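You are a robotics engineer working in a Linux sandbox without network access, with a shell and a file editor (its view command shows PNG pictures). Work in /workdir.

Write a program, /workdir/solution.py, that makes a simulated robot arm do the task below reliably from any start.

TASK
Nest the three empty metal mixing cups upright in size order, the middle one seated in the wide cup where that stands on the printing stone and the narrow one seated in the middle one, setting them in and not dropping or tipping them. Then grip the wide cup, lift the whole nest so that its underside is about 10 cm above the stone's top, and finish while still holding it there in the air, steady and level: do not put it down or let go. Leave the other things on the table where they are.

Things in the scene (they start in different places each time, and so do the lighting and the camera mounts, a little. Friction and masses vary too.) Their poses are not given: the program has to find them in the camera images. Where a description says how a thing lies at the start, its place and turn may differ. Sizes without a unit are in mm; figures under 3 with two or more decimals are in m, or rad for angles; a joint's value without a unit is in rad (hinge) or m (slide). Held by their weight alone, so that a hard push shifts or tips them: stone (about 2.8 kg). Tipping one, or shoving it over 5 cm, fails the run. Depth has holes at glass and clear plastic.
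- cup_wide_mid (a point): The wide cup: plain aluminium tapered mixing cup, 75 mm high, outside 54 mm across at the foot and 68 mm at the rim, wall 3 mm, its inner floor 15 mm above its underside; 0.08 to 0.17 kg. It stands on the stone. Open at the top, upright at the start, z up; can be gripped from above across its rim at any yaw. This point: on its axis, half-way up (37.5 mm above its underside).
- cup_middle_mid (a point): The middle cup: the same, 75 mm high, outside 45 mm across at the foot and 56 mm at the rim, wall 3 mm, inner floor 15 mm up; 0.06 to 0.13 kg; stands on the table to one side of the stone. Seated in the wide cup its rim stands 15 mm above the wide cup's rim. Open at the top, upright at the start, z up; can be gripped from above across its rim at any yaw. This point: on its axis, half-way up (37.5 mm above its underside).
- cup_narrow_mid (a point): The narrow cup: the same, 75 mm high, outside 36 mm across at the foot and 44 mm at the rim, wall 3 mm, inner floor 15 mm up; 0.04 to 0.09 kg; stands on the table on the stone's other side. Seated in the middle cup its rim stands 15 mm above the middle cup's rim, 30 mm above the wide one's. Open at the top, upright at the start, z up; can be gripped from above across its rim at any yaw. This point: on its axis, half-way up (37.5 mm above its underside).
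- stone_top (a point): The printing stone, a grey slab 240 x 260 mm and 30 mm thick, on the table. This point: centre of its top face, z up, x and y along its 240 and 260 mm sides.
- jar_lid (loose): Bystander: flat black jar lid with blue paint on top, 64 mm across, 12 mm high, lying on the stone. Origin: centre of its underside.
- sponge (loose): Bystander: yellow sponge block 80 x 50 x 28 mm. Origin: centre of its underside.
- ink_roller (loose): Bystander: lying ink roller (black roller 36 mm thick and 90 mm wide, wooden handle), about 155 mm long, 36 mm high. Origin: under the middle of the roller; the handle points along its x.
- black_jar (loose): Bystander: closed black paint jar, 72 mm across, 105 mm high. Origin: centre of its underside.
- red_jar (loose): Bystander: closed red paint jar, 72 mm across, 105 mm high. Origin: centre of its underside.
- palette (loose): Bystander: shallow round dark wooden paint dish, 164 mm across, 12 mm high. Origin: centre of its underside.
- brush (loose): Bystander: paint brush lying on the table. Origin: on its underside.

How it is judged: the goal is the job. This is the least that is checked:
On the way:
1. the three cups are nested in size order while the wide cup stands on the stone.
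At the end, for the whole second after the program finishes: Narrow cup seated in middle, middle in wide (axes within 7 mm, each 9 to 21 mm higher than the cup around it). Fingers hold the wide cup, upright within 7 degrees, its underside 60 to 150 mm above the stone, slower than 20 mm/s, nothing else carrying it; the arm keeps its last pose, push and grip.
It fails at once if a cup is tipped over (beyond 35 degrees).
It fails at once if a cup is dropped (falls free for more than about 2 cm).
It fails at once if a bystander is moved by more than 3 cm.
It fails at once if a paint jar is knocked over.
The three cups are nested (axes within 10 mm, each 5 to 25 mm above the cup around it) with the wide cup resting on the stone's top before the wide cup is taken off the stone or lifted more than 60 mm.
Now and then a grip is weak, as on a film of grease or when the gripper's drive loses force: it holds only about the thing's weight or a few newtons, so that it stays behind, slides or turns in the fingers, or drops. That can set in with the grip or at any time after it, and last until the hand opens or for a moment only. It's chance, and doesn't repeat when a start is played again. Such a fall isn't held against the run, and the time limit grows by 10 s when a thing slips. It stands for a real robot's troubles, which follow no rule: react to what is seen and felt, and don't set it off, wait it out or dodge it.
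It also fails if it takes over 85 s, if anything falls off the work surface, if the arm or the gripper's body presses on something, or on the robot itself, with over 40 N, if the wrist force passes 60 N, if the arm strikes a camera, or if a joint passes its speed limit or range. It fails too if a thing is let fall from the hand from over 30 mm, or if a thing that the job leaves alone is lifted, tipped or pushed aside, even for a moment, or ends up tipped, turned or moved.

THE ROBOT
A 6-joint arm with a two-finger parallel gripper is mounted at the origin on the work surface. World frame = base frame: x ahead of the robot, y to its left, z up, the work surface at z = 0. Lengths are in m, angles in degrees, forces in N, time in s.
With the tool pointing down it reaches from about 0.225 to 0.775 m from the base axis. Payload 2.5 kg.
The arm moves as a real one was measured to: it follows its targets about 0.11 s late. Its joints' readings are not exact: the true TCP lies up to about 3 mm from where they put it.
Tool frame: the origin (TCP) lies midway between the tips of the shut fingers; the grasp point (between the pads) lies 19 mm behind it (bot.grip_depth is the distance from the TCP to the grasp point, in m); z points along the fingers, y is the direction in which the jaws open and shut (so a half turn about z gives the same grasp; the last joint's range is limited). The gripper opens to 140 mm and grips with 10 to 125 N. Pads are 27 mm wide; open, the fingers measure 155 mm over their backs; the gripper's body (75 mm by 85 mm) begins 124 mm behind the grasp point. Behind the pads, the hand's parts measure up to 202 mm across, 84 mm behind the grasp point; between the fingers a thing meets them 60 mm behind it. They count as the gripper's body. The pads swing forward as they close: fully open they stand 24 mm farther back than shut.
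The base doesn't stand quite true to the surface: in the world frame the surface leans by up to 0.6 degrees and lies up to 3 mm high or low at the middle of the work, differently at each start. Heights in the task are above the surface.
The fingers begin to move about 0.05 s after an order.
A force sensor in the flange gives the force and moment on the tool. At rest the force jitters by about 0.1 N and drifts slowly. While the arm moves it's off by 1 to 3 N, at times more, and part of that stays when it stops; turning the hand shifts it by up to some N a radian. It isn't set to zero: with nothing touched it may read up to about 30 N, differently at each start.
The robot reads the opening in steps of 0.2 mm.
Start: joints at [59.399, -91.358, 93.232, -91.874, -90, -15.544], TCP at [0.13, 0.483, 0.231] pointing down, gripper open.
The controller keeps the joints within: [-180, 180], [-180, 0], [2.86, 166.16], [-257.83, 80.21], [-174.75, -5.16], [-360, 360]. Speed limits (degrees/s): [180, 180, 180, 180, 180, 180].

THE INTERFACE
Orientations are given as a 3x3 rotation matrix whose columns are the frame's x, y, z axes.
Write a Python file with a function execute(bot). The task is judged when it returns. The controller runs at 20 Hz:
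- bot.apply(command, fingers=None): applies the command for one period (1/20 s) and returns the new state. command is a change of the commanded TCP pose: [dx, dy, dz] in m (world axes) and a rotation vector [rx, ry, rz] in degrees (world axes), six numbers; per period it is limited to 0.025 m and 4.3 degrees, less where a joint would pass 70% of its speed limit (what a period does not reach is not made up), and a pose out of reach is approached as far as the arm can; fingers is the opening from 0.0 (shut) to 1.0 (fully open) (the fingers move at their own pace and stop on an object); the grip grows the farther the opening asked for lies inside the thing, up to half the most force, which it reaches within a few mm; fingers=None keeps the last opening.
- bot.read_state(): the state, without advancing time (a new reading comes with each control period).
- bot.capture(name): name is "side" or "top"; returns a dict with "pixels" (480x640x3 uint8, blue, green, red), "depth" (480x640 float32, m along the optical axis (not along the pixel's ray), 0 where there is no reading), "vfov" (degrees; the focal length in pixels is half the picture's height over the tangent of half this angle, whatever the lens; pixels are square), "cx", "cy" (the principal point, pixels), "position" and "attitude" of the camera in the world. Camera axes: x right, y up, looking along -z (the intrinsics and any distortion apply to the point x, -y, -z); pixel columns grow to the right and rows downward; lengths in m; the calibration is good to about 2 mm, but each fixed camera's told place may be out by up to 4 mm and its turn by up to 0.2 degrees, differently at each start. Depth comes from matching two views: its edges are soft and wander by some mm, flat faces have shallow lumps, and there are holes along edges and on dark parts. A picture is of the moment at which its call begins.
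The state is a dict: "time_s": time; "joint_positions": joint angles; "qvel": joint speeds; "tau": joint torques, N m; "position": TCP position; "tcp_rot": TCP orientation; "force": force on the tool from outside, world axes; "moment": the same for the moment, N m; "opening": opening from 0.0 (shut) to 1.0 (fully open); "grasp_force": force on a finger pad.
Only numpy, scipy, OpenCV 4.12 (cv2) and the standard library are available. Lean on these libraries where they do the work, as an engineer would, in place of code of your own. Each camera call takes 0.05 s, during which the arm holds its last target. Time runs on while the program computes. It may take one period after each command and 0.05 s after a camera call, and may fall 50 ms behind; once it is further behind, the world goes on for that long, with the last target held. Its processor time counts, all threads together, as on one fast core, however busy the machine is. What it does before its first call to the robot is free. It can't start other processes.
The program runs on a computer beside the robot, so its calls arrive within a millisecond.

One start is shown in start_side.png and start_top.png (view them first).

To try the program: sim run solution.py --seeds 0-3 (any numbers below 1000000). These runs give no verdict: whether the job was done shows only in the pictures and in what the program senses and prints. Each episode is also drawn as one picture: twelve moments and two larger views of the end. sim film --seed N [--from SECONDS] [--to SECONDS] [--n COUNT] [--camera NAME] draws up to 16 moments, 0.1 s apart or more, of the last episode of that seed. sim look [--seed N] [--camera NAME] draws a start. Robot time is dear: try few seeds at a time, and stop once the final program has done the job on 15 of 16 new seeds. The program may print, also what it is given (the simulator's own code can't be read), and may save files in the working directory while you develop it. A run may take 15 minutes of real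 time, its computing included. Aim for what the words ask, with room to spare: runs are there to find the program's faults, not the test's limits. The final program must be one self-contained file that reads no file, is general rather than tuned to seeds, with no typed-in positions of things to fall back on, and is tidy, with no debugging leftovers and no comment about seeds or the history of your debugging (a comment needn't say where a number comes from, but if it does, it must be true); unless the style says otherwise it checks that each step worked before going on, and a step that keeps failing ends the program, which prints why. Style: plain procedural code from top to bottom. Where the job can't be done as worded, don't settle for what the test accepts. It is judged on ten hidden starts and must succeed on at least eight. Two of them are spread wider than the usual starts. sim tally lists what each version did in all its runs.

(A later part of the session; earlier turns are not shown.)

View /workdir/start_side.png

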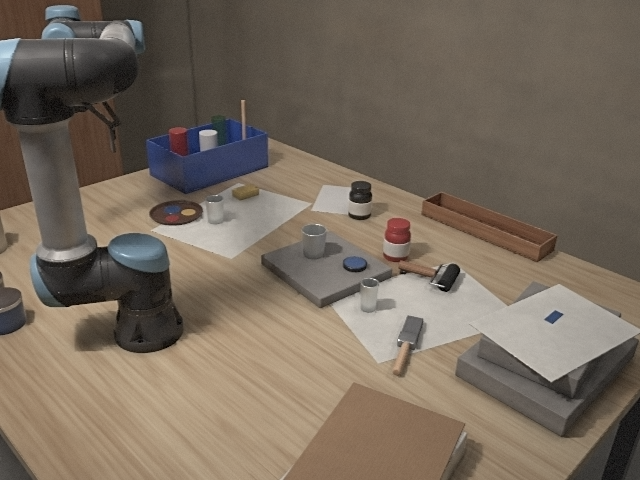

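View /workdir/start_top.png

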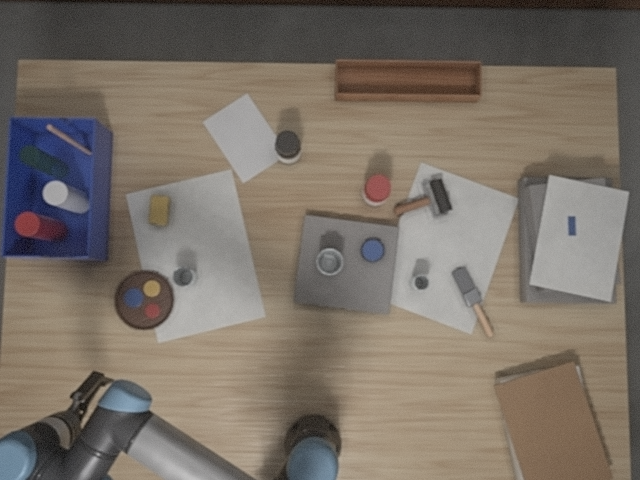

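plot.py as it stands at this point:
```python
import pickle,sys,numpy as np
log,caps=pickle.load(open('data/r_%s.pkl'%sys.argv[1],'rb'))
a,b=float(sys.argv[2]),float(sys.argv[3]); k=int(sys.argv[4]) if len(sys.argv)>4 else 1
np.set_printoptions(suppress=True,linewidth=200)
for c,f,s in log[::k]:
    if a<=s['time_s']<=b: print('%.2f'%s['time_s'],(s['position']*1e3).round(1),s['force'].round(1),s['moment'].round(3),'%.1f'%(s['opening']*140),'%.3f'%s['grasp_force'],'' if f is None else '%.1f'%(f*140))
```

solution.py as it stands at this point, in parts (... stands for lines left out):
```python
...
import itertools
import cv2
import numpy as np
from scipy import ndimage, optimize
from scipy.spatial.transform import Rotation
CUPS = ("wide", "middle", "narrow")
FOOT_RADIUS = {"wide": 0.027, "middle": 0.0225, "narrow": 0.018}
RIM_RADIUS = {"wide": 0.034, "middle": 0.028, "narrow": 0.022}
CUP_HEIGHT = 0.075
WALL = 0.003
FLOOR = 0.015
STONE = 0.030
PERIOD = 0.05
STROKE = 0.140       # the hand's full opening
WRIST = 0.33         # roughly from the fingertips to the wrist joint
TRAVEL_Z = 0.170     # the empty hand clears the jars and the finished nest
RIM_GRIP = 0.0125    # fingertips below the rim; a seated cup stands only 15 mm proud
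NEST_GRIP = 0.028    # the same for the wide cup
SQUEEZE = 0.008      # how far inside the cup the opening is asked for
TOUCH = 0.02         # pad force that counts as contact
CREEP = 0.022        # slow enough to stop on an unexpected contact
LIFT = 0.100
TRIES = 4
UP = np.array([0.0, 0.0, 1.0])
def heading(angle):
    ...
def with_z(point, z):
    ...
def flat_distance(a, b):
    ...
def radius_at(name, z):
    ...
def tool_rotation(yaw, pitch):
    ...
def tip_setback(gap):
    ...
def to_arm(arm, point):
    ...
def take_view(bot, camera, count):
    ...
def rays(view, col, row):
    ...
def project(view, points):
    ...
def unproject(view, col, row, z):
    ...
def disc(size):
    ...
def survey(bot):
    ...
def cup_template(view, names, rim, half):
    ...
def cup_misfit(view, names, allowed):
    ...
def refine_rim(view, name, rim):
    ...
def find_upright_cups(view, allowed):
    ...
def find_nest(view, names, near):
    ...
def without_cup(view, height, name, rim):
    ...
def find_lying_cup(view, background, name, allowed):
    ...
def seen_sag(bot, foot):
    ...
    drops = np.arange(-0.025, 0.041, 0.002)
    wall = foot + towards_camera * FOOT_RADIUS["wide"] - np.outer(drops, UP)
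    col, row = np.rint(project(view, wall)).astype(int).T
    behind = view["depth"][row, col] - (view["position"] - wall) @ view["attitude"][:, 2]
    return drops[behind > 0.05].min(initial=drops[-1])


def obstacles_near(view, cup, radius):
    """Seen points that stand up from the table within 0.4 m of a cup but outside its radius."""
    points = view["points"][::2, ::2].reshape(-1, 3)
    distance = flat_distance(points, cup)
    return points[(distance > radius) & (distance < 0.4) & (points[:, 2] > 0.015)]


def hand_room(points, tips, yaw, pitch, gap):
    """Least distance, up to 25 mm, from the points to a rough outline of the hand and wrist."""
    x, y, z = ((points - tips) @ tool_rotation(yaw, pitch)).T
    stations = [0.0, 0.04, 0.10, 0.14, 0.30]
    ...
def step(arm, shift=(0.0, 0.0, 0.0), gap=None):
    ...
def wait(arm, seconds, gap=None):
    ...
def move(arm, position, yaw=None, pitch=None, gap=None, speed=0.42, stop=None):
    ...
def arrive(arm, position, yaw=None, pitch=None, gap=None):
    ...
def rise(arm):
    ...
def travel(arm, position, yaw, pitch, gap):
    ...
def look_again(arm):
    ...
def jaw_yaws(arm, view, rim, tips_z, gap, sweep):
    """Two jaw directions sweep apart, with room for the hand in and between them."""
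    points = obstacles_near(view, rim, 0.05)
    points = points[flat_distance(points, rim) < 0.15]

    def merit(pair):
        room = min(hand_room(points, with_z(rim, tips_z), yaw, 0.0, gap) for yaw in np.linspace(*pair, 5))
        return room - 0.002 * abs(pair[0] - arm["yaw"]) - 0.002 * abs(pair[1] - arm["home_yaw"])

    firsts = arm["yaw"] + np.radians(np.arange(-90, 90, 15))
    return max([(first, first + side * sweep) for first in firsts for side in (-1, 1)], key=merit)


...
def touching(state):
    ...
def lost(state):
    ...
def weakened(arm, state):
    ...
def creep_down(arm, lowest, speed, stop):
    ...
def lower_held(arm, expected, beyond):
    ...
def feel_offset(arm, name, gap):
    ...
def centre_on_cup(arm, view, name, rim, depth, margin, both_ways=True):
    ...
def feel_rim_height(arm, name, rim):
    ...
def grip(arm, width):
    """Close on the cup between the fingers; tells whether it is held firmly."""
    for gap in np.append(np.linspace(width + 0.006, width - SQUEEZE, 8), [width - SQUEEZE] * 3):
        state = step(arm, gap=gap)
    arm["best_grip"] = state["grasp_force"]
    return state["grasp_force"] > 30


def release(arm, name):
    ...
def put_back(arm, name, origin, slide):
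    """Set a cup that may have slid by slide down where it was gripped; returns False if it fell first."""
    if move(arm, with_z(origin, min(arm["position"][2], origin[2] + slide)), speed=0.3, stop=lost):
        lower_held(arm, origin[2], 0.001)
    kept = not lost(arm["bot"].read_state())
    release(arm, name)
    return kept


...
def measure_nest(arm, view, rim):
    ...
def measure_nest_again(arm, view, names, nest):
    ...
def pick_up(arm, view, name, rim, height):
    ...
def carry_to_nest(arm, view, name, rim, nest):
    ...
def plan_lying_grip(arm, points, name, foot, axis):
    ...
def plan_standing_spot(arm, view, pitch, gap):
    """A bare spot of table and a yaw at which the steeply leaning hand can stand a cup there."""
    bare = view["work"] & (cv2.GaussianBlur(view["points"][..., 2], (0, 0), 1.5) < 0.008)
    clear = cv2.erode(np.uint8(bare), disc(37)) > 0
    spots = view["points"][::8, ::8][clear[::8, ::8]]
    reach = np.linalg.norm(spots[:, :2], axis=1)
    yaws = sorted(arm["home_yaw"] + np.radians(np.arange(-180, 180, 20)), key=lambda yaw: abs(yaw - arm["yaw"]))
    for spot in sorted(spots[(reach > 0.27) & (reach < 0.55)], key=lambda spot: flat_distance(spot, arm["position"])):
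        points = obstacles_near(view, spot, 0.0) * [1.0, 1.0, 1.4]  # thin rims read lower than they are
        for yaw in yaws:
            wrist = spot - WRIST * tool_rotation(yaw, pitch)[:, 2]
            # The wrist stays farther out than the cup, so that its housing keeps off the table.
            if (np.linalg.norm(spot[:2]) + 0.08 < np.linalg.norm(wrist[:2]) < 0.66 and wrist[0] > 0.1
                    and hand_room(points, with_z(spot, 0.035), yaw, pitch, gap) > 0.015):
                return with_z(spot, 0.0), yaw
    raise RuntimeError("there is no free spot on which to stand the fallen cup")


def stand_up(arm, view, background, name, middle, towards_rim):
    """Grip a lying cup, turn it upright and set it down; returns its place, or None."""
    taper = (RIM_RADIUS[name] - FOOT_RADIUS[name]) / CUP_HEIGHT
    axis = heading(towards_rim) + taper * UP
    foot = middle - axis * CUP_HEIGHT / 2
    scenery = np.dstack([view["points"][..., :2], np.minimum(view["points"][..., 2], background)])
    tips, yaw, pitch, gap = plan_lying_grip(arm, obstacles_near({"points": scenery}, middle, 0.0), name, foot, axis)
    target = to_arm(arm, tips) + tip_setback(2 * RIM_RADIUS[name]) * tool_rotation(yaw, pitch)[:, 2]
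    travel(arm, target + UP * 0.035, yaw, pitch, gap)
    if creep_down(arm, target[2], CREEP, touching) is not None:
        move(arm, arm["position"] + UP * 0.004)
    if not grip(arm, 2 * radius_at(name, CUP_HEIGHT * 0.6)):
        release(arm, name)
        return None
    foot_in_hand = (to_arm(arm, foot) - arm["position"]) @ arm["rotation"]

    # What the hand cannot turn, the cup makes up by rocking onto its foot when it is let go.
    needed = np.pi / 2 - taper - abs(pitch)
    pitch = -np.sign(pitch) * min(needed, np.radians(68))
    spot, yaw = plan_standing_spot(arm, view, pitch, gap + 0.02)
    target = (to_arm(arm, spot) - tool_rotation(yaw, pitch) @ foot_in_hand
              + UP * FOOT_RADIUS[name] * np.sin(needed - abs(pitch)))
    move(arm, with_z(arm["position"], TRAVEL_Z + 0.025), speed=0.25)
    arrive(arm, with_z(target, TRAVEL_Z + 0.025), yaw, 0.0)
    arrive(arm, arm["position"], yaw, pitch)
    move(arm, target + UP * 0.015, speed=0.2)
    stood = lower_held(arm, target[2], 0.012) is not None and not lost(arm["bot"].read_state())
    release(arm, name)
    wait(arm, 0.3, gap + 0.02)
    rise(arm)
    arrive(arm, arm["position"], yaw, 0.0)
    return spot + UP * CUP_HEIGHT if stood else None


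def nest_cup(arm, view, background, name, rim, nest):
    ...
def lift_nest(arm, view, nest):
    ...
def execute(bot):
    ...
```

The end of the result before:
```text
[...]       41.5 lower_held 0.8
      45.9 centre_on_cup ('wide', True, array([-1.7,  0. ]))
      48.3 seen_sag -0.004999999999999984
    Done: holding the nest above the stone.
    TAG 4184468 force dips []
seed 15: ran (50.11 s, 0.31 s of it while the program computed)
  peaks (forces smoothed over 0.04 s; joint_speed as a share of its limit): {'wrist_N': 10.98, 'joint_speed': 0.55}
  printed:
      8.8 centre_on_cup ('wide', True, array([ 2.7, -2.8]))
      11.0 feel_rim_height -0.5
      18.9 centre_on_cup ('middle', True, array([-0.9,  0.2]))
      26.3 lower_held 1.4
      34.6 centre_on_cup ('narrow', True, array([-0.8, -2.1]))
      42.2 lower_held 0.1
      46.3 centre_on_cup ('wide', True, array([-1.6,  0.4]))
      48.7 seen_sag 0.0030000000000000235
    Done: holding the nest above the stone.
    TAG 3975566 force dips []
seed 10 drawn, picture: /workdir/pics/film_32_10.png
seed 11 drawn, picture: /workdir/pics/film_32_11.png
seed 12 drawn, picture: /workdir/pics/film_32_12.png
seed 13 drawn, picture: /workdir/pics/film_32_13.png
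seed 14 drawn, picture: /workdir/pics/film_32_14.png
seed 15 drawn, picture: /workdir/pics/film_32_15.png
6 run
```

```bash
cd /workdir; python3 plot.py 4047197 44.9 46; (cat solution.py wrap.txt; echo "PLAN={4074642:(9,'xy',.08),4029256:(2,'xy',.12),4045146:(1,'xy',.15)}"; cat inj.txt; cat <<'E'
_c=carry_to_nest; _once=[0]
def carry_to_nest(arm,view,name,rim,nest):
    if int(abs(_cur[0].caps[0][2]['position'][0])*1e7)==4074642 and name=='narrow' and not _once[0]:
        _once[0]=1; nest=nest+[.011,0,0]; print('  INJECT offset')
    return _c(arm,view,name,rim,nest)
E
) > devi.py; sim run devi.py --seeds 1; sim run devi.py --seeds 3-4
```

```text
44.93 [571.   73.2  76.1] [ 4.1 12.7 -2.6] [-0.627  0.092 -0.465] 70.1 0.000 68.0
44.98 [571.   73.2  76.1] [ 4.6 12.4 -2.7] [-0.671 -0.088 -0.461] 68.1 0.281 66.0
45.03 [571.2  73.1  76.3] [ 3.1 12.6 -0.4] [-0.685  0.263 -0.462] 66.4 9.136 64.0
45.08 [571.2  73.2  76.5] [ 2.7 12.6  2.8] [-0.642  0.596 -0.466] 65.2 32.011 62.0
45.13 [571.3  73.1  76.8] [ 1.8 12.6  5.5] [-0.597  0.935 -0.453] 64.1 58.093 60.0
45.18 [571.3  73.1  76.8] [ 1.4 12.5  6. ] [-0.6    0.952 -0.438] 63.9 61.919 60.0
45.23 [571.3  73.1  76.7] [ 2.9 12.1  4.1] [-0.647  0.49  -0.413] 63.4 64.759 60.0
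45.28 [571.3  73.1  76.7] [ 2.3 12.4  4.4] [-0.642  0.571 -0.424] 63.4 64.789 60.0
45.33 [571.3  73.1  76.5] [ 4.1 12.3  0.2] [-0.666 -0.118 -0.445] 64.4 36.627 
45.38 [571.3  73.1  76.5] [ 4.7 12.3 -1.5] [-0.665 -0.278 -0.45 ] 64.6 33.162 
45.43 [571.2  73.1  76.5] [ 4.8 12.2 -1.3] [-0.654 -0.305 -0.458] 64.6 32.595 
45.48 [571.2  73.1  76.5] [ 4.5 12.1 -1.6] [-0.659 -0.264 -0.455] 64.6 32.463 
45.53 [571.2  73.1  76.4] [ 3.7 12.5  1.2] [-0.625  0.126 -0.435] 64.6 32.299 
45.58 [571.2  73.1  76.3] [ 3.5 12.2  1.1] [-0.609  0.143 -0.414] 64.6 32.415 
45.63 [571.2  73.1  76. ] [ 3.6 12.4  0.7] [-0.614  0.097 -0.422] 64.6 32.583 
45.68 [571.2  73.1  75.7] [ 3.8 12.3  0.8] [-0.618  0.078 -0.431] 64.6 32.495 60.0
45.73 [571.2  73.1  75.6] [ 3.6 12.   0.7] [-0.606  0.057 -0.419] 64.6 32.484 64.0
45.78 [571.2  73.1  75.5] [ 3.  12.1  2.1] [-0.602  0.238 -0.41 ] 64.6 32.589 68.0
45.83 [571.   73.2  75.2] [ 3.6 12.2 -2.7] [-0.608  0.085 -0.456] 67.9 0.000 72.0
45.88 [571.   73.2  75.2] [ 3.5 12.5 -2.6] [-0.608  0.08  -0.455] 71.9 0.000 76.0
45.93 [571.   73.2  75.1] [ 3.9 12.7 -2.6] [-0.606  0.08  -0.448] 75.9 0.000 80.0
45.98 [571.   73.2  75.1] [ 3.5 12.2 -2.4] [-0.606  0.088 -0.447] 79.8 0.000 84.0
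seed 1: ran (67.52 s, 0.52 s of it while the program computed)
  peaks (forces smoothed over 0.04 s; joint_speed as a share of its limit): {'wrist_N': 13.9, 'joint_speed': 0.56}
  printed:
      8.2 centre_on_cup ('wide', True, array([ 5. , -7.8]))
      10.0 feel_rim_height 2.2
      17.6 centre_on_cup ('middle', True, array([-2.3,  3. ]))
      24.7 lower_held 1.9
      INJECT offset
      32.5 centre_on_cup ('narrow', True, array([-0.6,  0.6]))
      36.6 lower_held 59.3
    The narrow cup does not go into its seat.
      40.3 lower_held 0.5
      44.3 find_nest [0.4918 0.076  0.105 ]
      44.3 find_nest [0.4917 0.0747 0.105 ]
      52.3 centre_on_cup ('narrow', True, array([-1.2, -1.3]))
      59.6 lower_held -0.3
      63.7 centre_on_cup ('wide', True, array([-1.6,  0.4]))
      66.1 seen_sag 0.009000000000000029
    Done: holding the nest above the stone.
    TAG 4074642 force dips [36.62]
seed 1 drawn, picture: /workdir/pics/film_33_1.png
1 run
seed 3: ran (75.01 s, 0.46 s of it while the program computed)
  peaks (forces smoothed over 0.04 s; joint_speed as a share of its limit): {'wrist_N': 12.29, 'joint_speed': 0.58}
  printed:
      9.0 centre_on_cup ('wide', True, array([-0.9,  1.6]))
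      11.0 feel_rim_height 0.6
      18.7 centre_on_cup ('middle', True, array([1.9, 1.1]))
      25.9 lower_held 0.1
      33.7 centre_on_cup ('narrow', True, array([ 1.5, -0.6]))
      INJECT 35.9
    The narrow cup fell.
      38.9 find_lying_cup (array([ 0.48  , -0.0691,  0.0501]), np.float64(2.1761830073321593))
    Standing the narrow cup up.
      38.9 plan_lying_grip (array([ 0.4711, -0.0562,  0.0429]), np.float64(0.6053866805372627), np.float64(-0.4363323129985824), np.float64(0.06557333333333333))
      44.0 plan_standing_spot (array([ 0.4006, -0.0984,  0.    ]), np.float64(-0.2627963267592994))
      50.1 lower_held 2.7
      53.1 stand_up [ 0.4006 -0.0984  0.075 ]
      53.1 find_nest [ 0.6038 -0.063   0.105 ]
      53.1 find_nest [ 0.6031 -0.0614  0.105 ]
      59.8 centre_on_cup ('narrow', True, array([2.9, 0.9]))
      66.8 lower_held 0.5
      71.2 centre_on_cup ('wide', True, array([ 1., -0.]))
      73.6 seen_sag 0.01100000000000003
    Done: holding the nest above the stone.
    TAG 4029256 force dips []
seed 4: ran (71.94 s, 0.44 s of it while the program computed)
  peaks (forces smoothed over 0.04 s; joint_speed as a share of its limit): {'wrist_N': 13.5, 'joint_speed': 0.57}
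  printed:
      8.6 centre_on_cup ('wide', True, array([4. , 1.7]))
      10.1 feel_rim_height 5.0
      17.8 centre_on_cup ('middle', True, array([-1.7, -0.5]))
      INJECT 20.0
    The middle cup fell.
      22.3 find_lying_cup (array([0.5954, 0.1586, 0.0241]), np.float64(0.07082230842294468))
    Standing the middle cup up.
      22.3 plan_lying_grip (array([0.6125, 0.1598, 0.0168]), np.float64(-1.4999740183719519), np.float64(-0.2617993877991494), np.float64(0.07741333333333333))
      27.1 plan_standing_spot (array([0.4856, 0.2284, 0.    ]), np.float64(-2.706257279565778))
      33.8 lower_held 0.7
      36.9 stand_up [0.4856 0.2284 0.075 ]
      36.9 find_nest [0.5016 0.0414 0.105 ]
      36.9 find_nest [0.5024 0.0419 0.105 ]
      42.5 centre_on_cup ('middle', True, array([ 4.1, -1.3]))
      49.2 lower_held 1.1
      56.9 centre_on_cup ('narrow', True, array([ 1.5, -1. ]))
      64.1 lower_held 0.8
      68.1 centre_on_cup ('wide', True, array([-1.7,  0.2]))
      70.5 seen_sag 0.005000000000000025
    Done: holding the nest above the stone.
    TAG 4045146 force dips [46.54, 46.59]
seed 3 drawn, picture: /workdir/pics/film_35_3.png
seed 4 drawn, picture: /workdir/pics/film_35_4.png
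2 run
```

```bash
cd /workdir; python3 - <<'E'
s=open('solution.py').read()
def rep(a,b):
    global s
    assert s.count(a)==1,a
    s=s.replace(a,b)
rep('return state["grasp_force"] > 30','return state["grasp_force"] > FIRM')
rep('CREEP =','FIRM = 50.0          # pad force of a sound grip, which reaches about 62 N\nCREEP =')
rep('''def obstacles_near(view, cup, radius):
    """Seen points that stand up from the table within 0.4 m of a cup but outside its radius."""
    points = view["points"][::2, ::2].reshape(-1, 3)
    distance = flat_distance(points, cup)
    return points[(distance > radius) & (distance < 0.4) & (points[:, 2] > 0.015)]
''','''def obstacles_near(cloud, centre, nearest, farthest):
    """The points of a view's cloud that stand up from the table in a ring around centre."""
    points = cloud[::2, ::2].reshape(-1, 3)
    distance = flat_distance(points, centre)
    return points[(distance > nearest) & (distance < farthest) & (points[:, 2] > 0.015)]
''')
rep('''    points = obstacles_near(view, rim, 0.05)
    points = points[flat_distance(points, rim) < 0.15]
''','''    points = obstacles_near(view["points"], rim, 0.05, 0.15)
''')
rep('''        points = obstacles_near(view, spot, 0.0) * [1.0, 1.0, 1.4]  # thin rims read lower than they are
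''','''        # The heights are stretched because thin rims read lower than they are.
        points = obstacles_near(view["points"], spot, 0.0, 0.4) * [1.0, 1.0, 1.4]
''')
rep('obstacles_near({"points": scenery}, middle, 0.0)','obstacles_near(scenery, middle, 0.0, 0.3)')
rep('''    """Set a cup that may have slid by slide down where it was gripped; returns False if it fell first."""''','''    """Set a cup down where it was gripped, allowing for a slide; returns False if it fell first."""''')
open('solution.py','w').write(s)
E
cat solution.py; awk 'length>118' solution.py; python3 - <<'E'
import pickle,os
os.chdir('/workdir')
from solution import *
class Fake:
    def __init__(s,c): s.c=list(c)
    def capture(s,n): return s.c.pop(0)[2]
for fn,names in (('lying2',['middle']),('lying0',['middle']),('lying1',['middle'])):
    log,caps=pickle.load(open('data/%s.pkl'%fn,'rb'))
    a=survey(Fake(caps[:5])); b=survey(Fake(caps[5:10])); rims=find_upright_cups(a,a['work'])
    bg=without_cup(a,a['points'][...,2],'middle',rims['middle']); name='middle'
    mid,h=find_lying_cup(b,bg,name,b['work']); ax=heading(h)+.073*UP
    sc=np.dstack([b["points"][..., :2], np.minimum(b["points"][..., 2], bg)])
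    print(mid,plan_lying_grip({'home_yaw':-.26},obstacles_near(sc,mid,0,.3),name,mid-ax*.0375,ax))
E
```

```text
"""Nest three mixing cups on the printing stone, then lift the nest and hold it.

The top camera finds the cups to within about a centimetre. The hand then measures
them by touch, which takes the camera's and the arm's errors out of the job. The pad
force is watched while a cup is held: a cup that slips is put down and gripped anew,
and one that falls is looked for again and, if it lies on its side, stood up.

Units: m, s, N, rad. A cup's place is the centre of its rim. Seen points have their z
above the table; to_arm() turns them into positions for the arm.
"""
import itertools

import cv2
import numpy as np
from scipy import ndimage, optimize
from scipy.spatial.transform import Rotation

CUPS = ("wide", "middle", "narrow")
FOOT_RADIUS = {"wide": 0.027, "middle": 0.0225, "narrow": 0.018}
RIM_RADIUS = {"wide": 0.034, "middle": 0.028, "narrow": 0.022}
CUP_HEIGHT = 0.075
WALL = 0.003
FLOOR = 0.015
STONE = 0.030

PERIOD = 0.05
STROKE = 0.140       # the hand's full opening
WRIST = 0.33         # roughly from the fingertips to the wrist joint
TRAVEL_Z = 0.170     # the empty hand clears the jars and the finished nest
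RIM_GRIP = 0.0125    # fingertips below the rim; a seated cup stands only 15 mm proud
NEST_GRIP = 0.028    # the same for the wide cup
SQUEEZE = 0.008      # how far inside the cup the opening is asked for
TOUCH = 0.02         # pad force that counts as contact
FIRM = 50.0          # pad force of a sound grip, which reaches about 62 N
CREEP = 0.022        # slow enough to stop on an unexpected contact
LIFT = 0.100
TRIES = 4

UP = np.array([0.0, 0.0, 1.0])


# ---------------------------------------------------------------- geometry

def heading(angle):
    return np.array([np.cos(angle), np.sin(angle), 0.0])


def with_z(point, z):
    return np.array([point[0], point[1], z])


def flat_distance(a, b):
    return np.linalg.norm((a - b)[..., :2], axis=-1)


def radius_at(name, z):
    return np.interp(z, [0, CUP_HEIGHT], [FOOT_RADIUS[name], RIM_RADIUS[name]])


def tool_rotation(yaw, pitch):
    """Jaws along heading(yaw); a positive pitch leans the wrist towards heading(yaw - pi/2)."""
    down = np.column_stack([heading(yaw + np.pi / 2), heading(yaw), -UP])
    return down @ Rotation.from_euler("y", pitch).as_matrix()


def tip_setback(gap):
    """How far behind the TCP the fingertips stand: an arc that gives 24 mm when fully open."""
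    return 0.1 * (1 - np.sqrt(1 - (gap / 0.2 - 0.049) ** 2))


def to_arm(arm, point):
    return point + arm["offset"] + UP * (arm["slope"] @ point[:2])


# ---------------------------------------------------------------- seeing

def take_view(bot, camera, count):
    """Average several pictures and fill the holes in their depth."""
    shots = [bot.capture(camera) for _ in range(count)]
    view = dict(shots[0])
    view["focal"] = view["depth"].shape[0] / 2 / np.tan(np.radians(view["vfov"] / 2))
    view["pixels"] = np.mean([shot["pixels"] for shot in shots], axis=0, dtype=np.float32)
    depths = np.array([shot["depth"] for shot in shots])
    readings = (depths > 0).sum(axis=0)
    nearest = ndimage.distance_transform_edt(readings == 0, return_distances=False, return_indices=True)
    view["depth"] = (depths.sum(axis=0) / np.maximum(readings, 1))[tuple(nearest)]
    return view


def rays(view, col, row):
    x = (np.asarray(col) - view["cx"]) / view["focal"]
    y = (view["cy"] - np.asarray(row)) / view["focal"]
    return np.stack([x, y, -np.ones_like(x)], axis=-1) @ view["attitude"].T


def project(view, points):
    x, y, z = np.moveaxis((points - view["position"]) @ view["attitude"], -1, 0)
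    return np.stack([view["cx"] - view["focal"] * x / z, view["cy"] + view["focal"] * y / z], axis=-1)


def unproject(view, col, row, z):
    ray = rays(view, col, row)
    return view["position"] + ray * (z - view["position"][2]) / ray[..., 2:]


def disc(size):
    return cv2.getStructuringElement(cv2.MORPH_ELLIPSE, (size, size))


def survey(bot):
    """Top view with each pixel's point, its support (table or stone) and its relief above that."""
    view = take_view(bot, "top", 5)
    row, col = np.indices(view["depth"].shape)
    points = view["position"] + rays(view, col, row) * view["depth"][..., None]
    reach = np.linalg.norm(points[..., :2], axis=-1)
    work = (reach > 0.2) & (reach < 0.82) & (points[..., 0] > 0.1)
    low = points[work & (np.abs(points[..., 2]) < 0.03)][::7]
    plane = optimize.least_squares(lambda p: low[:, :2] @ p[:2] + p[2] - low[:, 2], np.zeros(3),
                                   loss="cauchy", f_scale=0.003).x
    points[..., 2] -= points[..., :2] @ plane[:2] + plane[2]
    height = np.float32(points[..., 2])
    slab = np.uint8(cv2.GaussianBlur(height, (0, 0), 1) > STONE / 2)
    support = np.float32(STONE) * cv2.morphologyEx(slab, cv2.MORPH_OPEN, disc(35))
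    view.update(points=points, work=work, slope=plane[:2], support=support, relief=height - support)
    return view


def cup_template(view, names, rim, half):
    """The relief of upright nested cups as the depth camera shows it, and a mask around it."""
    fine = 4
    relief = np.zeros((fine * (2 * half + 1),) * 2, np.float32)
    for level, name in enumerate(names):
        for z in np.linspace(0, CUP_HEIGHT, 26):
            point = rim + UP * (z + level * FLOOR - CUP_HEIGHT)
            scale = fine * view["focal"] / ((view["position"] - point) @ view["attitude"][:, 2])
            centre = (project(view, point) - project(view, rim) + half + 0.5) * fine - 0.5
            centre = np.rint(centre).astype(int).tolist()
            radius = radius_at(name, z)
            layer = cv2.circle(np.zeros_like(relief), centre, round(radius * scale), z + level * FLOOR, -1)
            if z > FLOOR + 0.001:
                cv2.circle(layer, centre, round((radius - WALL) * scale), 0, -1)
            relief = np.maximum(relief, layer)
    relief = cv2.resize(relief, None, fx=1 / fine, fy=1 / fine, interpolation=cv2.INTER_AREA)
    return cv2.GaussianBlur(relief, (0, 0), 2), np.float32(cv2.dilate(np.uint8(relief > 0), disc(7)))


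def cup_misfit(view, names, allowed):
    """Per allowed pixel, the relative error of the template with its outer rim centred there."""
    half, tile = 19, 60
    misfit = np.full(allowed.shape, np.inf, np.float32)
    padded = np.pad(view["relief"], half)
    for row in range(0, misfit.shape[0], tile):
        for col in range(0, misfit.shape[1], tile):
            if allowed[row:row + tile, col:col + tile].any():
                rim = unproject(view, col + tile / 2, row + tile / 2, CUP_HEIGHT)
                template, mask = cup_template(view, names, rim, half)
                patch = padded[row:row + tile + 2 * half, col:col + tile + 2 * half]
                error = cv2.matchTemplate(patch, template, cv2.TM_SQDIFF, mask=mask)
                misfit[row:row + tile, col:col + tile] = np.sqrt(np.abs(error) / np.sum(template ** 2 * mask))
    return np.where(allowed, misfit, np.inf)


def refine_rim(view, name, rim):
    """Centre the rim on the colour picture, where it is lighter than the cup's inside."""
    grey = np.log(view["pixels"].mean(axis=2) + 20)
    ring = np.array([heading(angle) for angle in np.linspace(0, 2 * np.pi, 48, endpoint=False)])
    shifts = np.linspace(-0.006, 0.006, 25)
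    centres = rim + np.stack(np.meshgrid(shifts, shifts, [0.0]), axis=-1).reshape(-1, 3)
    inside, edge, outside = (
        cv2.remap(grey, np.float32(project(view, centres[:, None] + ring * (RIM_RADIUS[name] + out))),
                  None, cv2.INTER_CUBIC) for out in (-0.005, -0.0012, 0.0026))
    contrast = np.clip(edge - inside, -0.1, 0.3) + np.minimum(np.abs(edge - outside), 0.3)
    return centres[contrast.mean(axis=1).argmax()]


def find_upright_cups(view, allowed):
    """Places of the cups that stand upright and alone, by name."""
    smooth = cv2.GaussianBlur(view["relief"], (0, 0), 1)
    hollow = cv2.morphologyEx(smooth, cv2.MORPH_BLACKHAT, disc(21)) > 0.006
    allowed = allowed & (cv2.dilate(np.uint8(hollow), disc(9)) > 0)
    misfits = np.array([cup_misfit(view, [name], allowed) for name in CUPS])
    rims = {}
    while misfits.min() < 0.45:
        index, row, col = np.unravel_index(misfits.argmin(), misfits.shape)
        rim = unproject(view, col, row, CUP_HEIGHT + view["support"][row, col])
        rims[CUPS[index]] = refine_rim(view, CUPS[index], rim)
        misfits[index] = np.inf
        misfits[:, max(row - 12, 0):row + 13, max(col - 12, 0):col + 13] = np.inf
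    return rims


def find_nest(view, names, near):
    """Place of the wide cup, with the other named cups in it, on the stone near a point."""
    allowed = (flat_distance(view["points"], near) < 0.08) & (view["support"] > 0)
    misfit = cup_misfit(view, names, allowed)
    if misfit.min() > 0.45:
        raise RuntimeError("the cups no longer stand upright in one another on the stone")
    row, col = ndimage.center_of_mass(np.maximum(misfit.min() + 0.06 - misfit, 0))
    return unproject(view, col, row, STONE + CUP_HEIGHT)


def without_cup(view, height, name, rim):
    """A map of heights with the cup that stands at rim taken out."""
    return np.where(flat_distance(view["points"], rim) < RIM_RADIUS[name] + 0.014, rim[2] - CUP_HEIGHT, height)


def find_lying_cup(view, background, name, allowed):
    """The middle of a cup on its side and the heading of its rim end, or None."""
    thickness = FOOT_RADIUS[name] + RIM_RADIUS[name]
    rise = cv2.GaussianBlur(np.float32(view["points"][..., 2] - background), (0, 0), 1)
    new = np.uint8((rise > thickness / 2) & allowed & (view["points"][..., 2] < 0.12))
    labels, count = ndimage.label(cv2.morphologyEx(new, cv2.MORPH_OPEN, disc(7)))
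    for label in range(1, count + 1):
        row, col = np.nonzero(labels == label)
        support = np.median(background[row, col])
        outline = unproject(view, col, row, support + 0.6 * thickness)
        middle = outline.mean(axis=0)
        spread, axes = np.linalg.eigh(np.cov(outline[:, :2].T))
        width, length = np.sqrt(12 * spread)
        across, along = ((outline - middle)[:, :2] @ axes).T
        ridge = (np.abs(along) < 0.025) & (np.abs(across) < 0.010)
        if 0.055 < length < 0.1 and 0.6 * thickness < width < 0.85 * length and ridge.sum() > 80:
            # The cup tapers, so its ridge climbs towards the rim.
            towards_rim = axes[:, 1] * np.sign(np.polyfit(along[ridge], rise[row, col][ridge], 1)[0])
            return with_z(middle, support + thickness / 2), np.arctan2(towards_rim[1], towards_rim[0])
    return None


def seen_sag(bot, foot):
    """How far below the given foot centre the side camera sees the wide cup's underside."""
    view = take_view(bot, "side", 3)
    towards_camera = with_z(view["position"] - foot, 0) / flat_distance(view["position"], foot)
    drops = np.arange(-0.025, 0.041, 0.002)
    wall = foot + towards_camera * FOOT_RADIUS["wide"] - np.outer(drops, UP)
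    col, row = np.rint(project(view, wall)).astype(int).T
    behind = view["depth"][row, col] - (view["position"] - wall) @ view["attitude"][:, 2]
    return drops[behind > 0.05].min(initial=drops[-1])


def obstacles_near(cloud, centre, nearest, farthest):
    """The points of a view's cloud that stand up from the table in a ring around centre."""
    points = cloud[::2, ::2].reshape(-1, 3)
    distance = flat_distance(points, centre)
    return points[(distance > nearest) & (distance < farthest) & (points[:, 2] > 0.015)]


def hand_room(points, tips, yaw, pitch, gap):
    """Least distance, up to 25 mm, from the points to a rough outline of the hand and wrist."""
    x, y, z = ((points - tips) @ tool_rotation(yaw, pitch)).T
    stations = [0.0, 0.04, 0.10, 0.14, 0.30]
    half_thickness = np.interp(-z, stations, [0.014, 0.020, 0.030, 0.045, 0.070])
    half_width = np.interp(-z, stations, [gap / 2 + 0.01, gap / 2 + 0.03, 0.101, 0.075, 0.070])
    return np.max([np.abs(x) - half_thickness, np.abs(y) - half_width, z], axis=0).min(initial=0.025)


# ---------------------------------------------------------------- moving

def step(arm, shift=(0.0, 0.0, 0.0), gap=None):
    """One control period towards arm's yaw and pitch; arm keeps the commanded pose."""
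    rotation = tool_rotation(arm["yaw"], arm["pitch"])
    turn = Rotation.from_matrix(rotation @ arm["rotation"].T).as_rotvec(degrees=True)
    arm.update(position=arm["position"] + shift, rotation=rotation)
    state = arm["bot"].apply([*shift, *turn], None if gap is None else gap / STROKE)
    arm["best_grip"] = max(arm["best_grip"], state["grasp_force"])
    return state


def wait(arm, seconds, gap=None):
    for _ in range(round(seconds / PERIOD)):
        state = step(arm, gap=gap)
    return state


def move(arm, position, yaw=None, pitch=None, gap=None, speed=0.42, stop=None):
    """Smooth straight move; returns False if stop(state) ended it early."""
    shift = position - arm["position"]
    turn = 0.0 if yaw is None else yaw - arm["yaw"]
    lean = 0.0 if pitch is None else pitch - arm["pitch"]
    distance, angle = np.linalg.norm(shift), np.hypot(turn, lean)
    if distance < 0.0001 and angle < 0.001:
        return True
    # The wrist's joints turn with the hand and against the base's swing.
    cruise = max(distance / speed, angle / 1.35, (angle + distance / 0.35) / 2.1, abs(lean) / 0.9)
    ramp = np.clip(1.5 * np.sqrt(distance) + 0.2 * angle, 0.1, 0.45)
    profile = np.convolve(np.ones(int(cruise / PERIOD) + 1),
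                          np.sin(np.linspace(0, np.pi, round(ramp / PERIOD) + 2)[1:-1]))
    for share in profile / profile.sum():
        arm["yaw"] += turn * share
        arm["pitch"] += lean * share
        state = step(arm, shift * share, gap)
        if stop is not None and stop(state):
            return False
    return True


def arrive(arm, position, yaw=None, pitch=None, gap=None):
    """Move in free space, check the pose reached and make up what is missing."""
    for _ in range(3):
        move(arm, position, yaw, pitch, gap)
        state = wait(arm, 0.2, gap)
        turn = Rotation.from_matrix(state["tcp_rot"] @ arm["rotation"].T).magnitude()
        if np.linalg.norm(state["position"] - position) < 0.0015 and turn < 0.01:
            return
        state = wait(arm, 0.2)
        arm.update(position=state["position"], rotation=state["tcp_rot"])
    raise RuntimeError(f"the arm cannot reach {position.round(3)}")


def rise(arm):
    move(arm, with_z(arm["position"], max(TRAVEL_Z, arm["position"][2])))


def travel(arm, position, yaw, pitch, gap):
    """Take the hand over everything on the table and down to a position."""
    rise(arm)
    arrive(arm, with_z(position, max(TRAVEL_Z, position[2])), yaw, pitch, gap)
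    move(arm, position, speed=0.25)


def look_again(arm):
    travel(arm, arm["home"], arm["home_yaw"], 0.0, STROKE)
    return survey(arm["bot"])


def jaw_yaws(arm, view, rim, tips_z, gap, sweep):
    """Two jaw directions sweep apart, with room for the hand in and between them."""
< truncated lines 327-353 >
...   """Go down slowly until stop(state); returns the TCP's height there, or None."""
    while arm["position"][2] > lowest + 0.0001:
        state = step(arm, -UP * min(speed * PERIOD, arm["position"][2] - lowest))
        if stop(state):
            step(arm, UP * (state["position"][2] - arm["position"][2]))
            return state["position"][2]
    return None


def lower_held(arm, expected, beyond):
    """Lower a held cup until it bears on something or is lost; returns the TCP's height there, or None."""
    rest = wait(arm, 0.1)["force"][2]
    for lowest, speed, load in ((expected + 0.005, CREEP, 5.0), (expected - beyond, 0.007, 3.0)):
        z = creep_down(arm, lowest, speed, lambda state: lost(state) or state["force"][2] > rest + load)
        if z is not None:
            return z
    return None


def feel_offset(arm, name, gap):
    """Close until a finger touches the cup; returns the cup's offset from the hand, or None."""
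    diameter = 2 * RIM_RADIUS[name]
    jaws = heading(arm["yaw"])
    free = [wait(arm, 0.15, gap)["moment"]]
    for asked in np.arange(gap, diameter - 0.008, -0.0014):
        state = step(arm, gap=asked)
        if touching(state):
            # The wrist moment tells which finger is being pushed outwards.
            pressed = [step(arm, gap=asked - 0.0003)["moment"] for _ in range(2)]
            step(arm, gap=gap)
            push = np.cross(UP, np.mean(pressed, axis=0) - np.mean(free[-5:], axis=0)) @ jaws
            return np.sign(push) * max(state["opening"] * STROKE + 0.0007 - diameter, 0) / 2 * jaws
        free.append(state["moment"])
    return None


def centre_on_cup(arm, view, name, rim, depth, margin, both_ways=True):
    """Put the open fingers around a cup, depth below its rim, and centre them on it by touch."""
    gap = 2 * (RIM_RADIUS[name] + margin)
    yaws = jaw_yaws(arm, view, rim, rim[2] - depth, gap, np.pi / 2 if both_ways else 0.0)
    target = rim - UP * (depth + tip_setback(2 * RIM_RADIUS[name]))
    travel(arm, rim + UP * (0.006 - tip_setback(gap)), yaws[0], 0.0, gap)
    if creep_down(arm, target[2], CREEP, touching) is not None:
        return False
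    for yaw in yaws if both_ways else yaws[:1]:
        move(arm, target, yaw)
        offset = feel_offset(arm, name, gap)
        if offset is None:
            return False
        target = target + offset
    move(arm, target)
    return True


def feel_rim_height(arm, name, rim):
    """Touch the top of a rim with both fingertips; returns its height, or None."""
    gap = 2 * RIM_RADIUS[name] - 0.012
    start = rim + UP * (0.011 - tip_setback(gap))
    move(arm, start)
    wait(arm, 0.3, gap)
    z = creep_down(arm, start[2] - 0.021, 0.008, touching)
    return None if z is None else z + tip_setback(gap)


def grip(arm, width):
    """Close on the cup between the fingers; tells whether it is held firmly."""
    for gap in np.append(np.linspace(width + 0.006, width - SQUEEZE, 8), [width - SQUEEZE] * 3):
        state = step(arm, gap=gap)
    arm["best_grip"] = state["grasp_force"]
    return state["grasp_force"] > FIRM


def release(arm, name):
    diameter = 2 * RIM_RADIUS[name]
    for gap in np.linspace(diameter - SQUEEZE, diameter + 0.020, 8):
        step(arm, gap=gap)


def put_back(arm, name, origin, slide):
    """Set a cup down where it was gripped, allowing for a slide; returns False if it fell first."""
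    if move(arm, with_z(origin, min(arm["position"][2], origin[2] + slide)), speed=0.3, stop=lost):
        lower_held(arm, origin[2], 0.001)
    kept = not lost(arm["bot"].read_state())
    release(arm, name)
    return kept


# ---------------------------------------------------------------- the steps of the job

def measure_nest(arm, view, rim):
    """Where the wide cup stands, by touch, given roughly where that is."""
    if not centre_on_cup(arm, view, "wide", rim, 0.017, 0.017):
        raise RuntimeError("the fingers do not find the wide cup where the camera shows it")
    return with_z(arm["position"], rim[2])


def measure_nest_again(arm, view, names, nest):
    """The same after a fall, with a check by touch that the last named cup is seated."""
    rim = to_arm(arm, find_nest(view, names, nest))
    nest = measure_nest(arm, view, with_z(rim, nest[2]))
    top = nest + UP * FLOOR * (len(names) - 1)
    z = feel_rim_height(arm, names[-1], top)
    if z is None or abs(z - top[2]) > 0.004:
        raise RuntimeError(f"the {names[-1]} cup's rim is not at its height in the nest")
    return nest


def pick_up(arm, view, name, rim, height):
    """Grip a cup and raise the TCP to height; returns where it was gripped, or None if it is astray."""
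    for _ in range(TRIES):
        if not centre_on_cup(arm, view, name, rim, RIM_GRIP, 0.011):
            print(f"The {name} cup is not where it was expected.")
            return None
        origin = arm["position"]
        if (grip(arm, 2 * RIM_RADIUS[name])
                and move(arm, with_z(origin, height), speed=0.25, stop=lambda state: weakened(arm, state))):
            return origin
        print(f"The grip on the {name} cup is weak.")
        if not put_back(arm, name, origin, RIM_GRIP):
            return None
        rim = with_z(origin, rim[2])
    raise RuntimeError(f"the {name} cup could not be lifted in {TRIES} tries")


def carry_to_nest(arm, view, name, rim, nest):
    """Pick a cup up and set it into the nest; tells whether it was felt to be seated."""
    seat = nest + UP * (FLOOR * CUPS.index(name) - RIM_GRIP - tip_setback(2 * RIM_RADIUS[name]))
    over = seat + UP * (CUP_HEIGHT - FLOOR + RIM_GRIP + 0.005)
    origin = pick_up(arm, view, name, rim, over[2])
    if origin is None:
        return False
    z = None
    if move(arm, over, speed=0.35, stop=lost):
        arrive(arm, over)
        z = lower_held(arm, seat[2], 0.005)
    if lost(arm["bot"].read_state()):
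        print(f"The {name} cup fell.")
        return False
    # A cup that has slid in the fingers meets its seat early by as much.
    if z is None or z > seat[2] + RIM_GRIP + 0.002:
        print(f"The {name} cup does not go into its seat.")
        if move(arm, over, speed=0.1, stop=lost) and move(arm, with_z(origin, over[2]), speed=0.35, stop=lost):
            put_back(arm, name, origin, RIM_GRIP)
        return False
    release(arm, name)
    return True


def plan_lying_grip(arm, points, name, foot, axis):
    """Fingertip position, yaw, pitch and opening for a grip across a lying cup.

    The best grip is near the rim with the hand leaning that way; it gives way to nearby things.
    As a last resort the fingertips stop short, above a low thing beside the cup.
    """
    towards_rim = np.arctan2(axis[1], axis[0])
    half_turns = round((arm["home_yaw"] - towards_rim - np.pi / 2) / np.pi)
    yaw = towards_rim + np.pi / 2 + half_turns * np.pi
    for short, margin, lean, from_foot in itertools.product(
            (0.0, 0.025), (0.011, 0.006), np.radians([25, 15, 5]), (0.057, 0.047, 0.037)):
        pitch = lean * (-1) ** half_turns
        fingers = tool_rotation(yaw, pitch)[:, 2]
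        tips = foot + from_foot * axis + 0.009 * fingers
        gap = 2 * (radius_at(name, from_foot + 0.014) + margin)
        wrist = tips - WRIST * fingers
        if 0.25 < np.linalg.norm(wrist[:2]) < 0.74 and hand_room(points, tips + UP * short, yaw, pitch, gap) > 0:
            return tips, yaw, pitch, gap
    raise RuntimeError("the fallen cup lies where the hand cannot get at it")


def plan_standing_spot(arm, view, pitch, gap):
    """A bare spot of table and a yaw at which the steeply leaning hand can stand a cup there."""
    bare = view["work"] & (cv2.GaussianBlur(view["points"][..., 2], (0, 0), 1.5) < 0.008)
    clear = cv2.erode(np.uint8(bare), disc(37)) > 0
    spots = view["points"][::8, ::8][clear[::8, ::8]]
    reach = np.linalg.norm(spots[:, :2], axis=1)
    yaws = sorted(arm["home_yaw"] + np.radians(np.arange(-180, 180, 20)), key=lambda yaw: abs(yaw - arm["yaw"]))
    for spot in sorted(spots[(reach > 0.27) & (reach < 0.55)], key=lambda spot: flat_distance(spot, arm["position"])):
        # The heights are stretched because thin rims read lower than they are.
        points = obstacles_near(view["points"], spot, 0.0, 0.4) * [1.0, 1.0, 1.4]
        for yaw in yaws:
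            wrist = spot - WRIST * tool_rotation(yaw, pitch)[:, 2]
            # The wrist stays farther out than the cup, so that its housing keeps off the table.
            if (np.linalg.norm(spot[:2]) + 0.08 < np.linalg.norm(wrist[:2]) < 0.66 and wrist[0] > 0.1
                    and hand_room(points, with_z(spot, 0.035), yaw, pitch, gap) > 0.015):
                return with_z(spot, 0.0), yaw
    raise RuntimeError("there is no free spot on which to stand the fallen cup")


def stand_up(arm, view, background, name, middle, towards_rim):
    """Grip a lying cup, turn it upright and set it down; returns its place, or None."""
    taper = (RIM_RADIUS[name] - FOOT_RADIUS[name]) / CUP_HEIGHT
    axis = heading(towards_rim) + taper * UP
    foot = middle - axis * CUP_HEIGHT / 2
    scenery = np.dstack([view["points"][..., :2], np.minimum(view["points"][..., 2], background)])
    tips, yaw, pitch, gap = plan_lying_grip(arm, obstacles_near(scenery, middle, 0.0, 0.3), name, foot, axis)
    target = to_arm(arm, tips) + tip_setback(2 * RIM_RADIUS[name]) * tool_rotation(yaw, pitch)[:, 2]
    travel(arm, target + UP * 0.035, yaw, pitch, gap)
    if creep_down(arm, target[2], CREEP, touching) is not None:
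        move(arm, arm["position"] + UP * 0.004)
    if not grip(arm, 2 * radius_at(name, CUP_HEIGHT * 0.6)):
        release(arm, name)
        return None
    foot_in_hand = (to_arm(arm, foot) - arm["position"]) @ arm["rotation"]

    # What the hand cannot turn, the cup makes up by rocking onto its foot when it is let go.
    needed = np.pi / 2 - taper - abs(pitch)
    pitch = -np.sign(pitch) * min(needed, np.radians(68))
    spot, yaw = plan_standing_spot(arm, view, pitch, gap + 0.02)
    target = (to_arm(arm, spot) - tool_rotation(yaw, pitch) @ foot_in_hand
              + UP * FOOT_RADIUS[name] * np.sin(needed - abs(pitch)))
    move(arm, with_z(arm["position"], TRAVEL_Z + 0.025), speed=0.25)
    arrive(arm, with_z(target, TRAVEL_Z + 0.025), yaw, 0.0)
    arrive(arm, arm["position"], yaw, pitch)
    move(arm, target + UP * 0.015, speed=0.2)
    stood = lower_held(arm, target[2], 0.012) is not None and not lost(arm["bot"].read_state())
    release(arm, name)
    wait(arm, 0.3, gap + 0.02)
    rise(arm)
    arrive(arm, arm["position"], yaw, 0.0)
    return spot + UP * CUP_HEIGHT if stood else None


def nest_cup(arm, view, background, name, rim, nest):
    """Get a cup into the nest, trying again after slips; returns the nest's place."""
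    inside = CUPS[:CUPS.index(name)]
    first_view = view
    for attempt in range(TRIES):
        if rim is not None and carry_to_nest(arm, view, name, to_arm(arm, rim), nest):
            return nest
        view = look_again(arm)
        changed = cv2.dilate(np.uint8(view["points"][..., 2] - background > 0.02), disc(25)) > 0
        allowed = changed & view["work"] & (flat_distance(view["points"] + arm["offset"], nest) > 0.042)
        rim = find_upright_cups(view, allowed).get(name)
        if rim is None:
            lying = find_lying_cup(view, background, name, allowed)
            if lying is None:
                return measure_nest_again(arm, view, inside + (name,), nest)
            print(f"Standing the {name} cup up.")
            rim = stand_up(arm, view, background, name, *lying)
        seen = find_nest(view, inside, nest)
        if attempt > 0 or flat_distance(seen, find_nest(first_view, CUPS[:1], nest)) > 0.003:
            nest = measure_nest(arm, view, with_z(to_arm(arm, seen), nest[2]))
    raise RuntimeError(f"the {name} cup is still not in the nest after {TRIES} tries")


def lift_nest(arm, view, nest):
    """Grip the wide cup and hold the nest up, setting it down and gripping anew if it slips."""
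    allowed_sag = 0.016
    for _ in range(TRIES):
        if not centre_on_cup(arm, view, "wide", nest, NEST_GRIP, 0.009, both_ways=False):
            raise RuntimeError("the fingers do not find the nest where it was built")
        origin = arm["position"]
        if (grip(arm, 2 * RIM_RADIUS["wide"])
                and move(arm, origin + UP * LIFT, speed=0.1, stop=lambda state: weakened(arm, state))
                and not any(weakened(arm, step(arm)) for _ in range(5))):
            sag = seen_sag(arm["bot"], with_z(origin, nest[2] - CUP_HEIGHT + LIFT))
            if sag < allowed_sag and not weakened(arm, step(arm)):
                return
            # The same sag with a fresh grip would be the camera's own error.
            allowed_sag = max(allowed_sag, sag + 0.005)
        print("The grip on the nest is weak.")
        if put_back(arm, "wide", origin, NEST_GRIP):
            nest = with_z(origin, nest[2])
        else:
            view = look_again(arm)
            nest = measure_nest_again(arm, view, CUPS, nest)
    raise RuntimeError(f"the nest could not be held after {TRIES} tries")


def execute(bot):
    state = bot.read_state()
    yaw = np.arctan2(state["tcp_rot"][1, 1], state["tcp_rot"][0, 1])
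    arm = {"bot": bot, "position": state["position"], "rotation": state["tcp_rot"], "yaw": yaw, "pitch": 0.0,
           "home": state["position"], "home_yaw": yaw, "best_grip": 0.0}
    try:
        view = survey(bot)
        rims = find_upright_cups(view, view["work"])
        if len(rims) < len(CUPS):
            raise RuntimeError(f"the top camera shows only these cups: {list(rims)}")

        # The wide cup, seen and then felt, ties the camera's places to the arm's.
        nest = measure_nest(arm, view, rims["wide"])
        rim_z = feel_rim_height(arm, "wide", nest)
        if rim_z is None:
            raise RuntimeError("the fingertips do not find the wide cup's rim")
        nest = with_z(nest, rim_z)
        arm.update(slope=view["slope"], offset=nest - rims["wide"] - UP * (view["slope"] @ nest[:2]))

        background = view["points"][..., 2]
        for name in CUPS[1:]:
            background = without_cup(view, background, name, rims[name])
            nest = nest_cup(arm, view, background, name, rims[name], nest)
        lift_nest(arm, view, nest)
        print("Done: holding the nest above the stone.")
    except RuntimeError as reason:
        print(f"Stopped: {reason}.")
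[0.58657574 0.18819936 0.02520991] (array([0.58381046, 0.18760055, 0.01648008]), np.float64(-1.357544267937087), np.float64(-0.2617993877991494), np.float64(0.07447999999999999))
[ 0.42878327 -0.23897395  0.02535849] (array([ 0.43497426, -0.22455002,  0.01862522]), np.float64(-0.40543685978918065), np.float64(-0.4363323129985824), np.float64(0.07741333333333333))
[0.42071599 0.23066703 0.02492958] (array([0.41715503, 0.21537985, 0.01819631]), np.float64(-0.2288562864818413), np.float64(0.4363323129985824), np.float64(0.07741333333333333))
```

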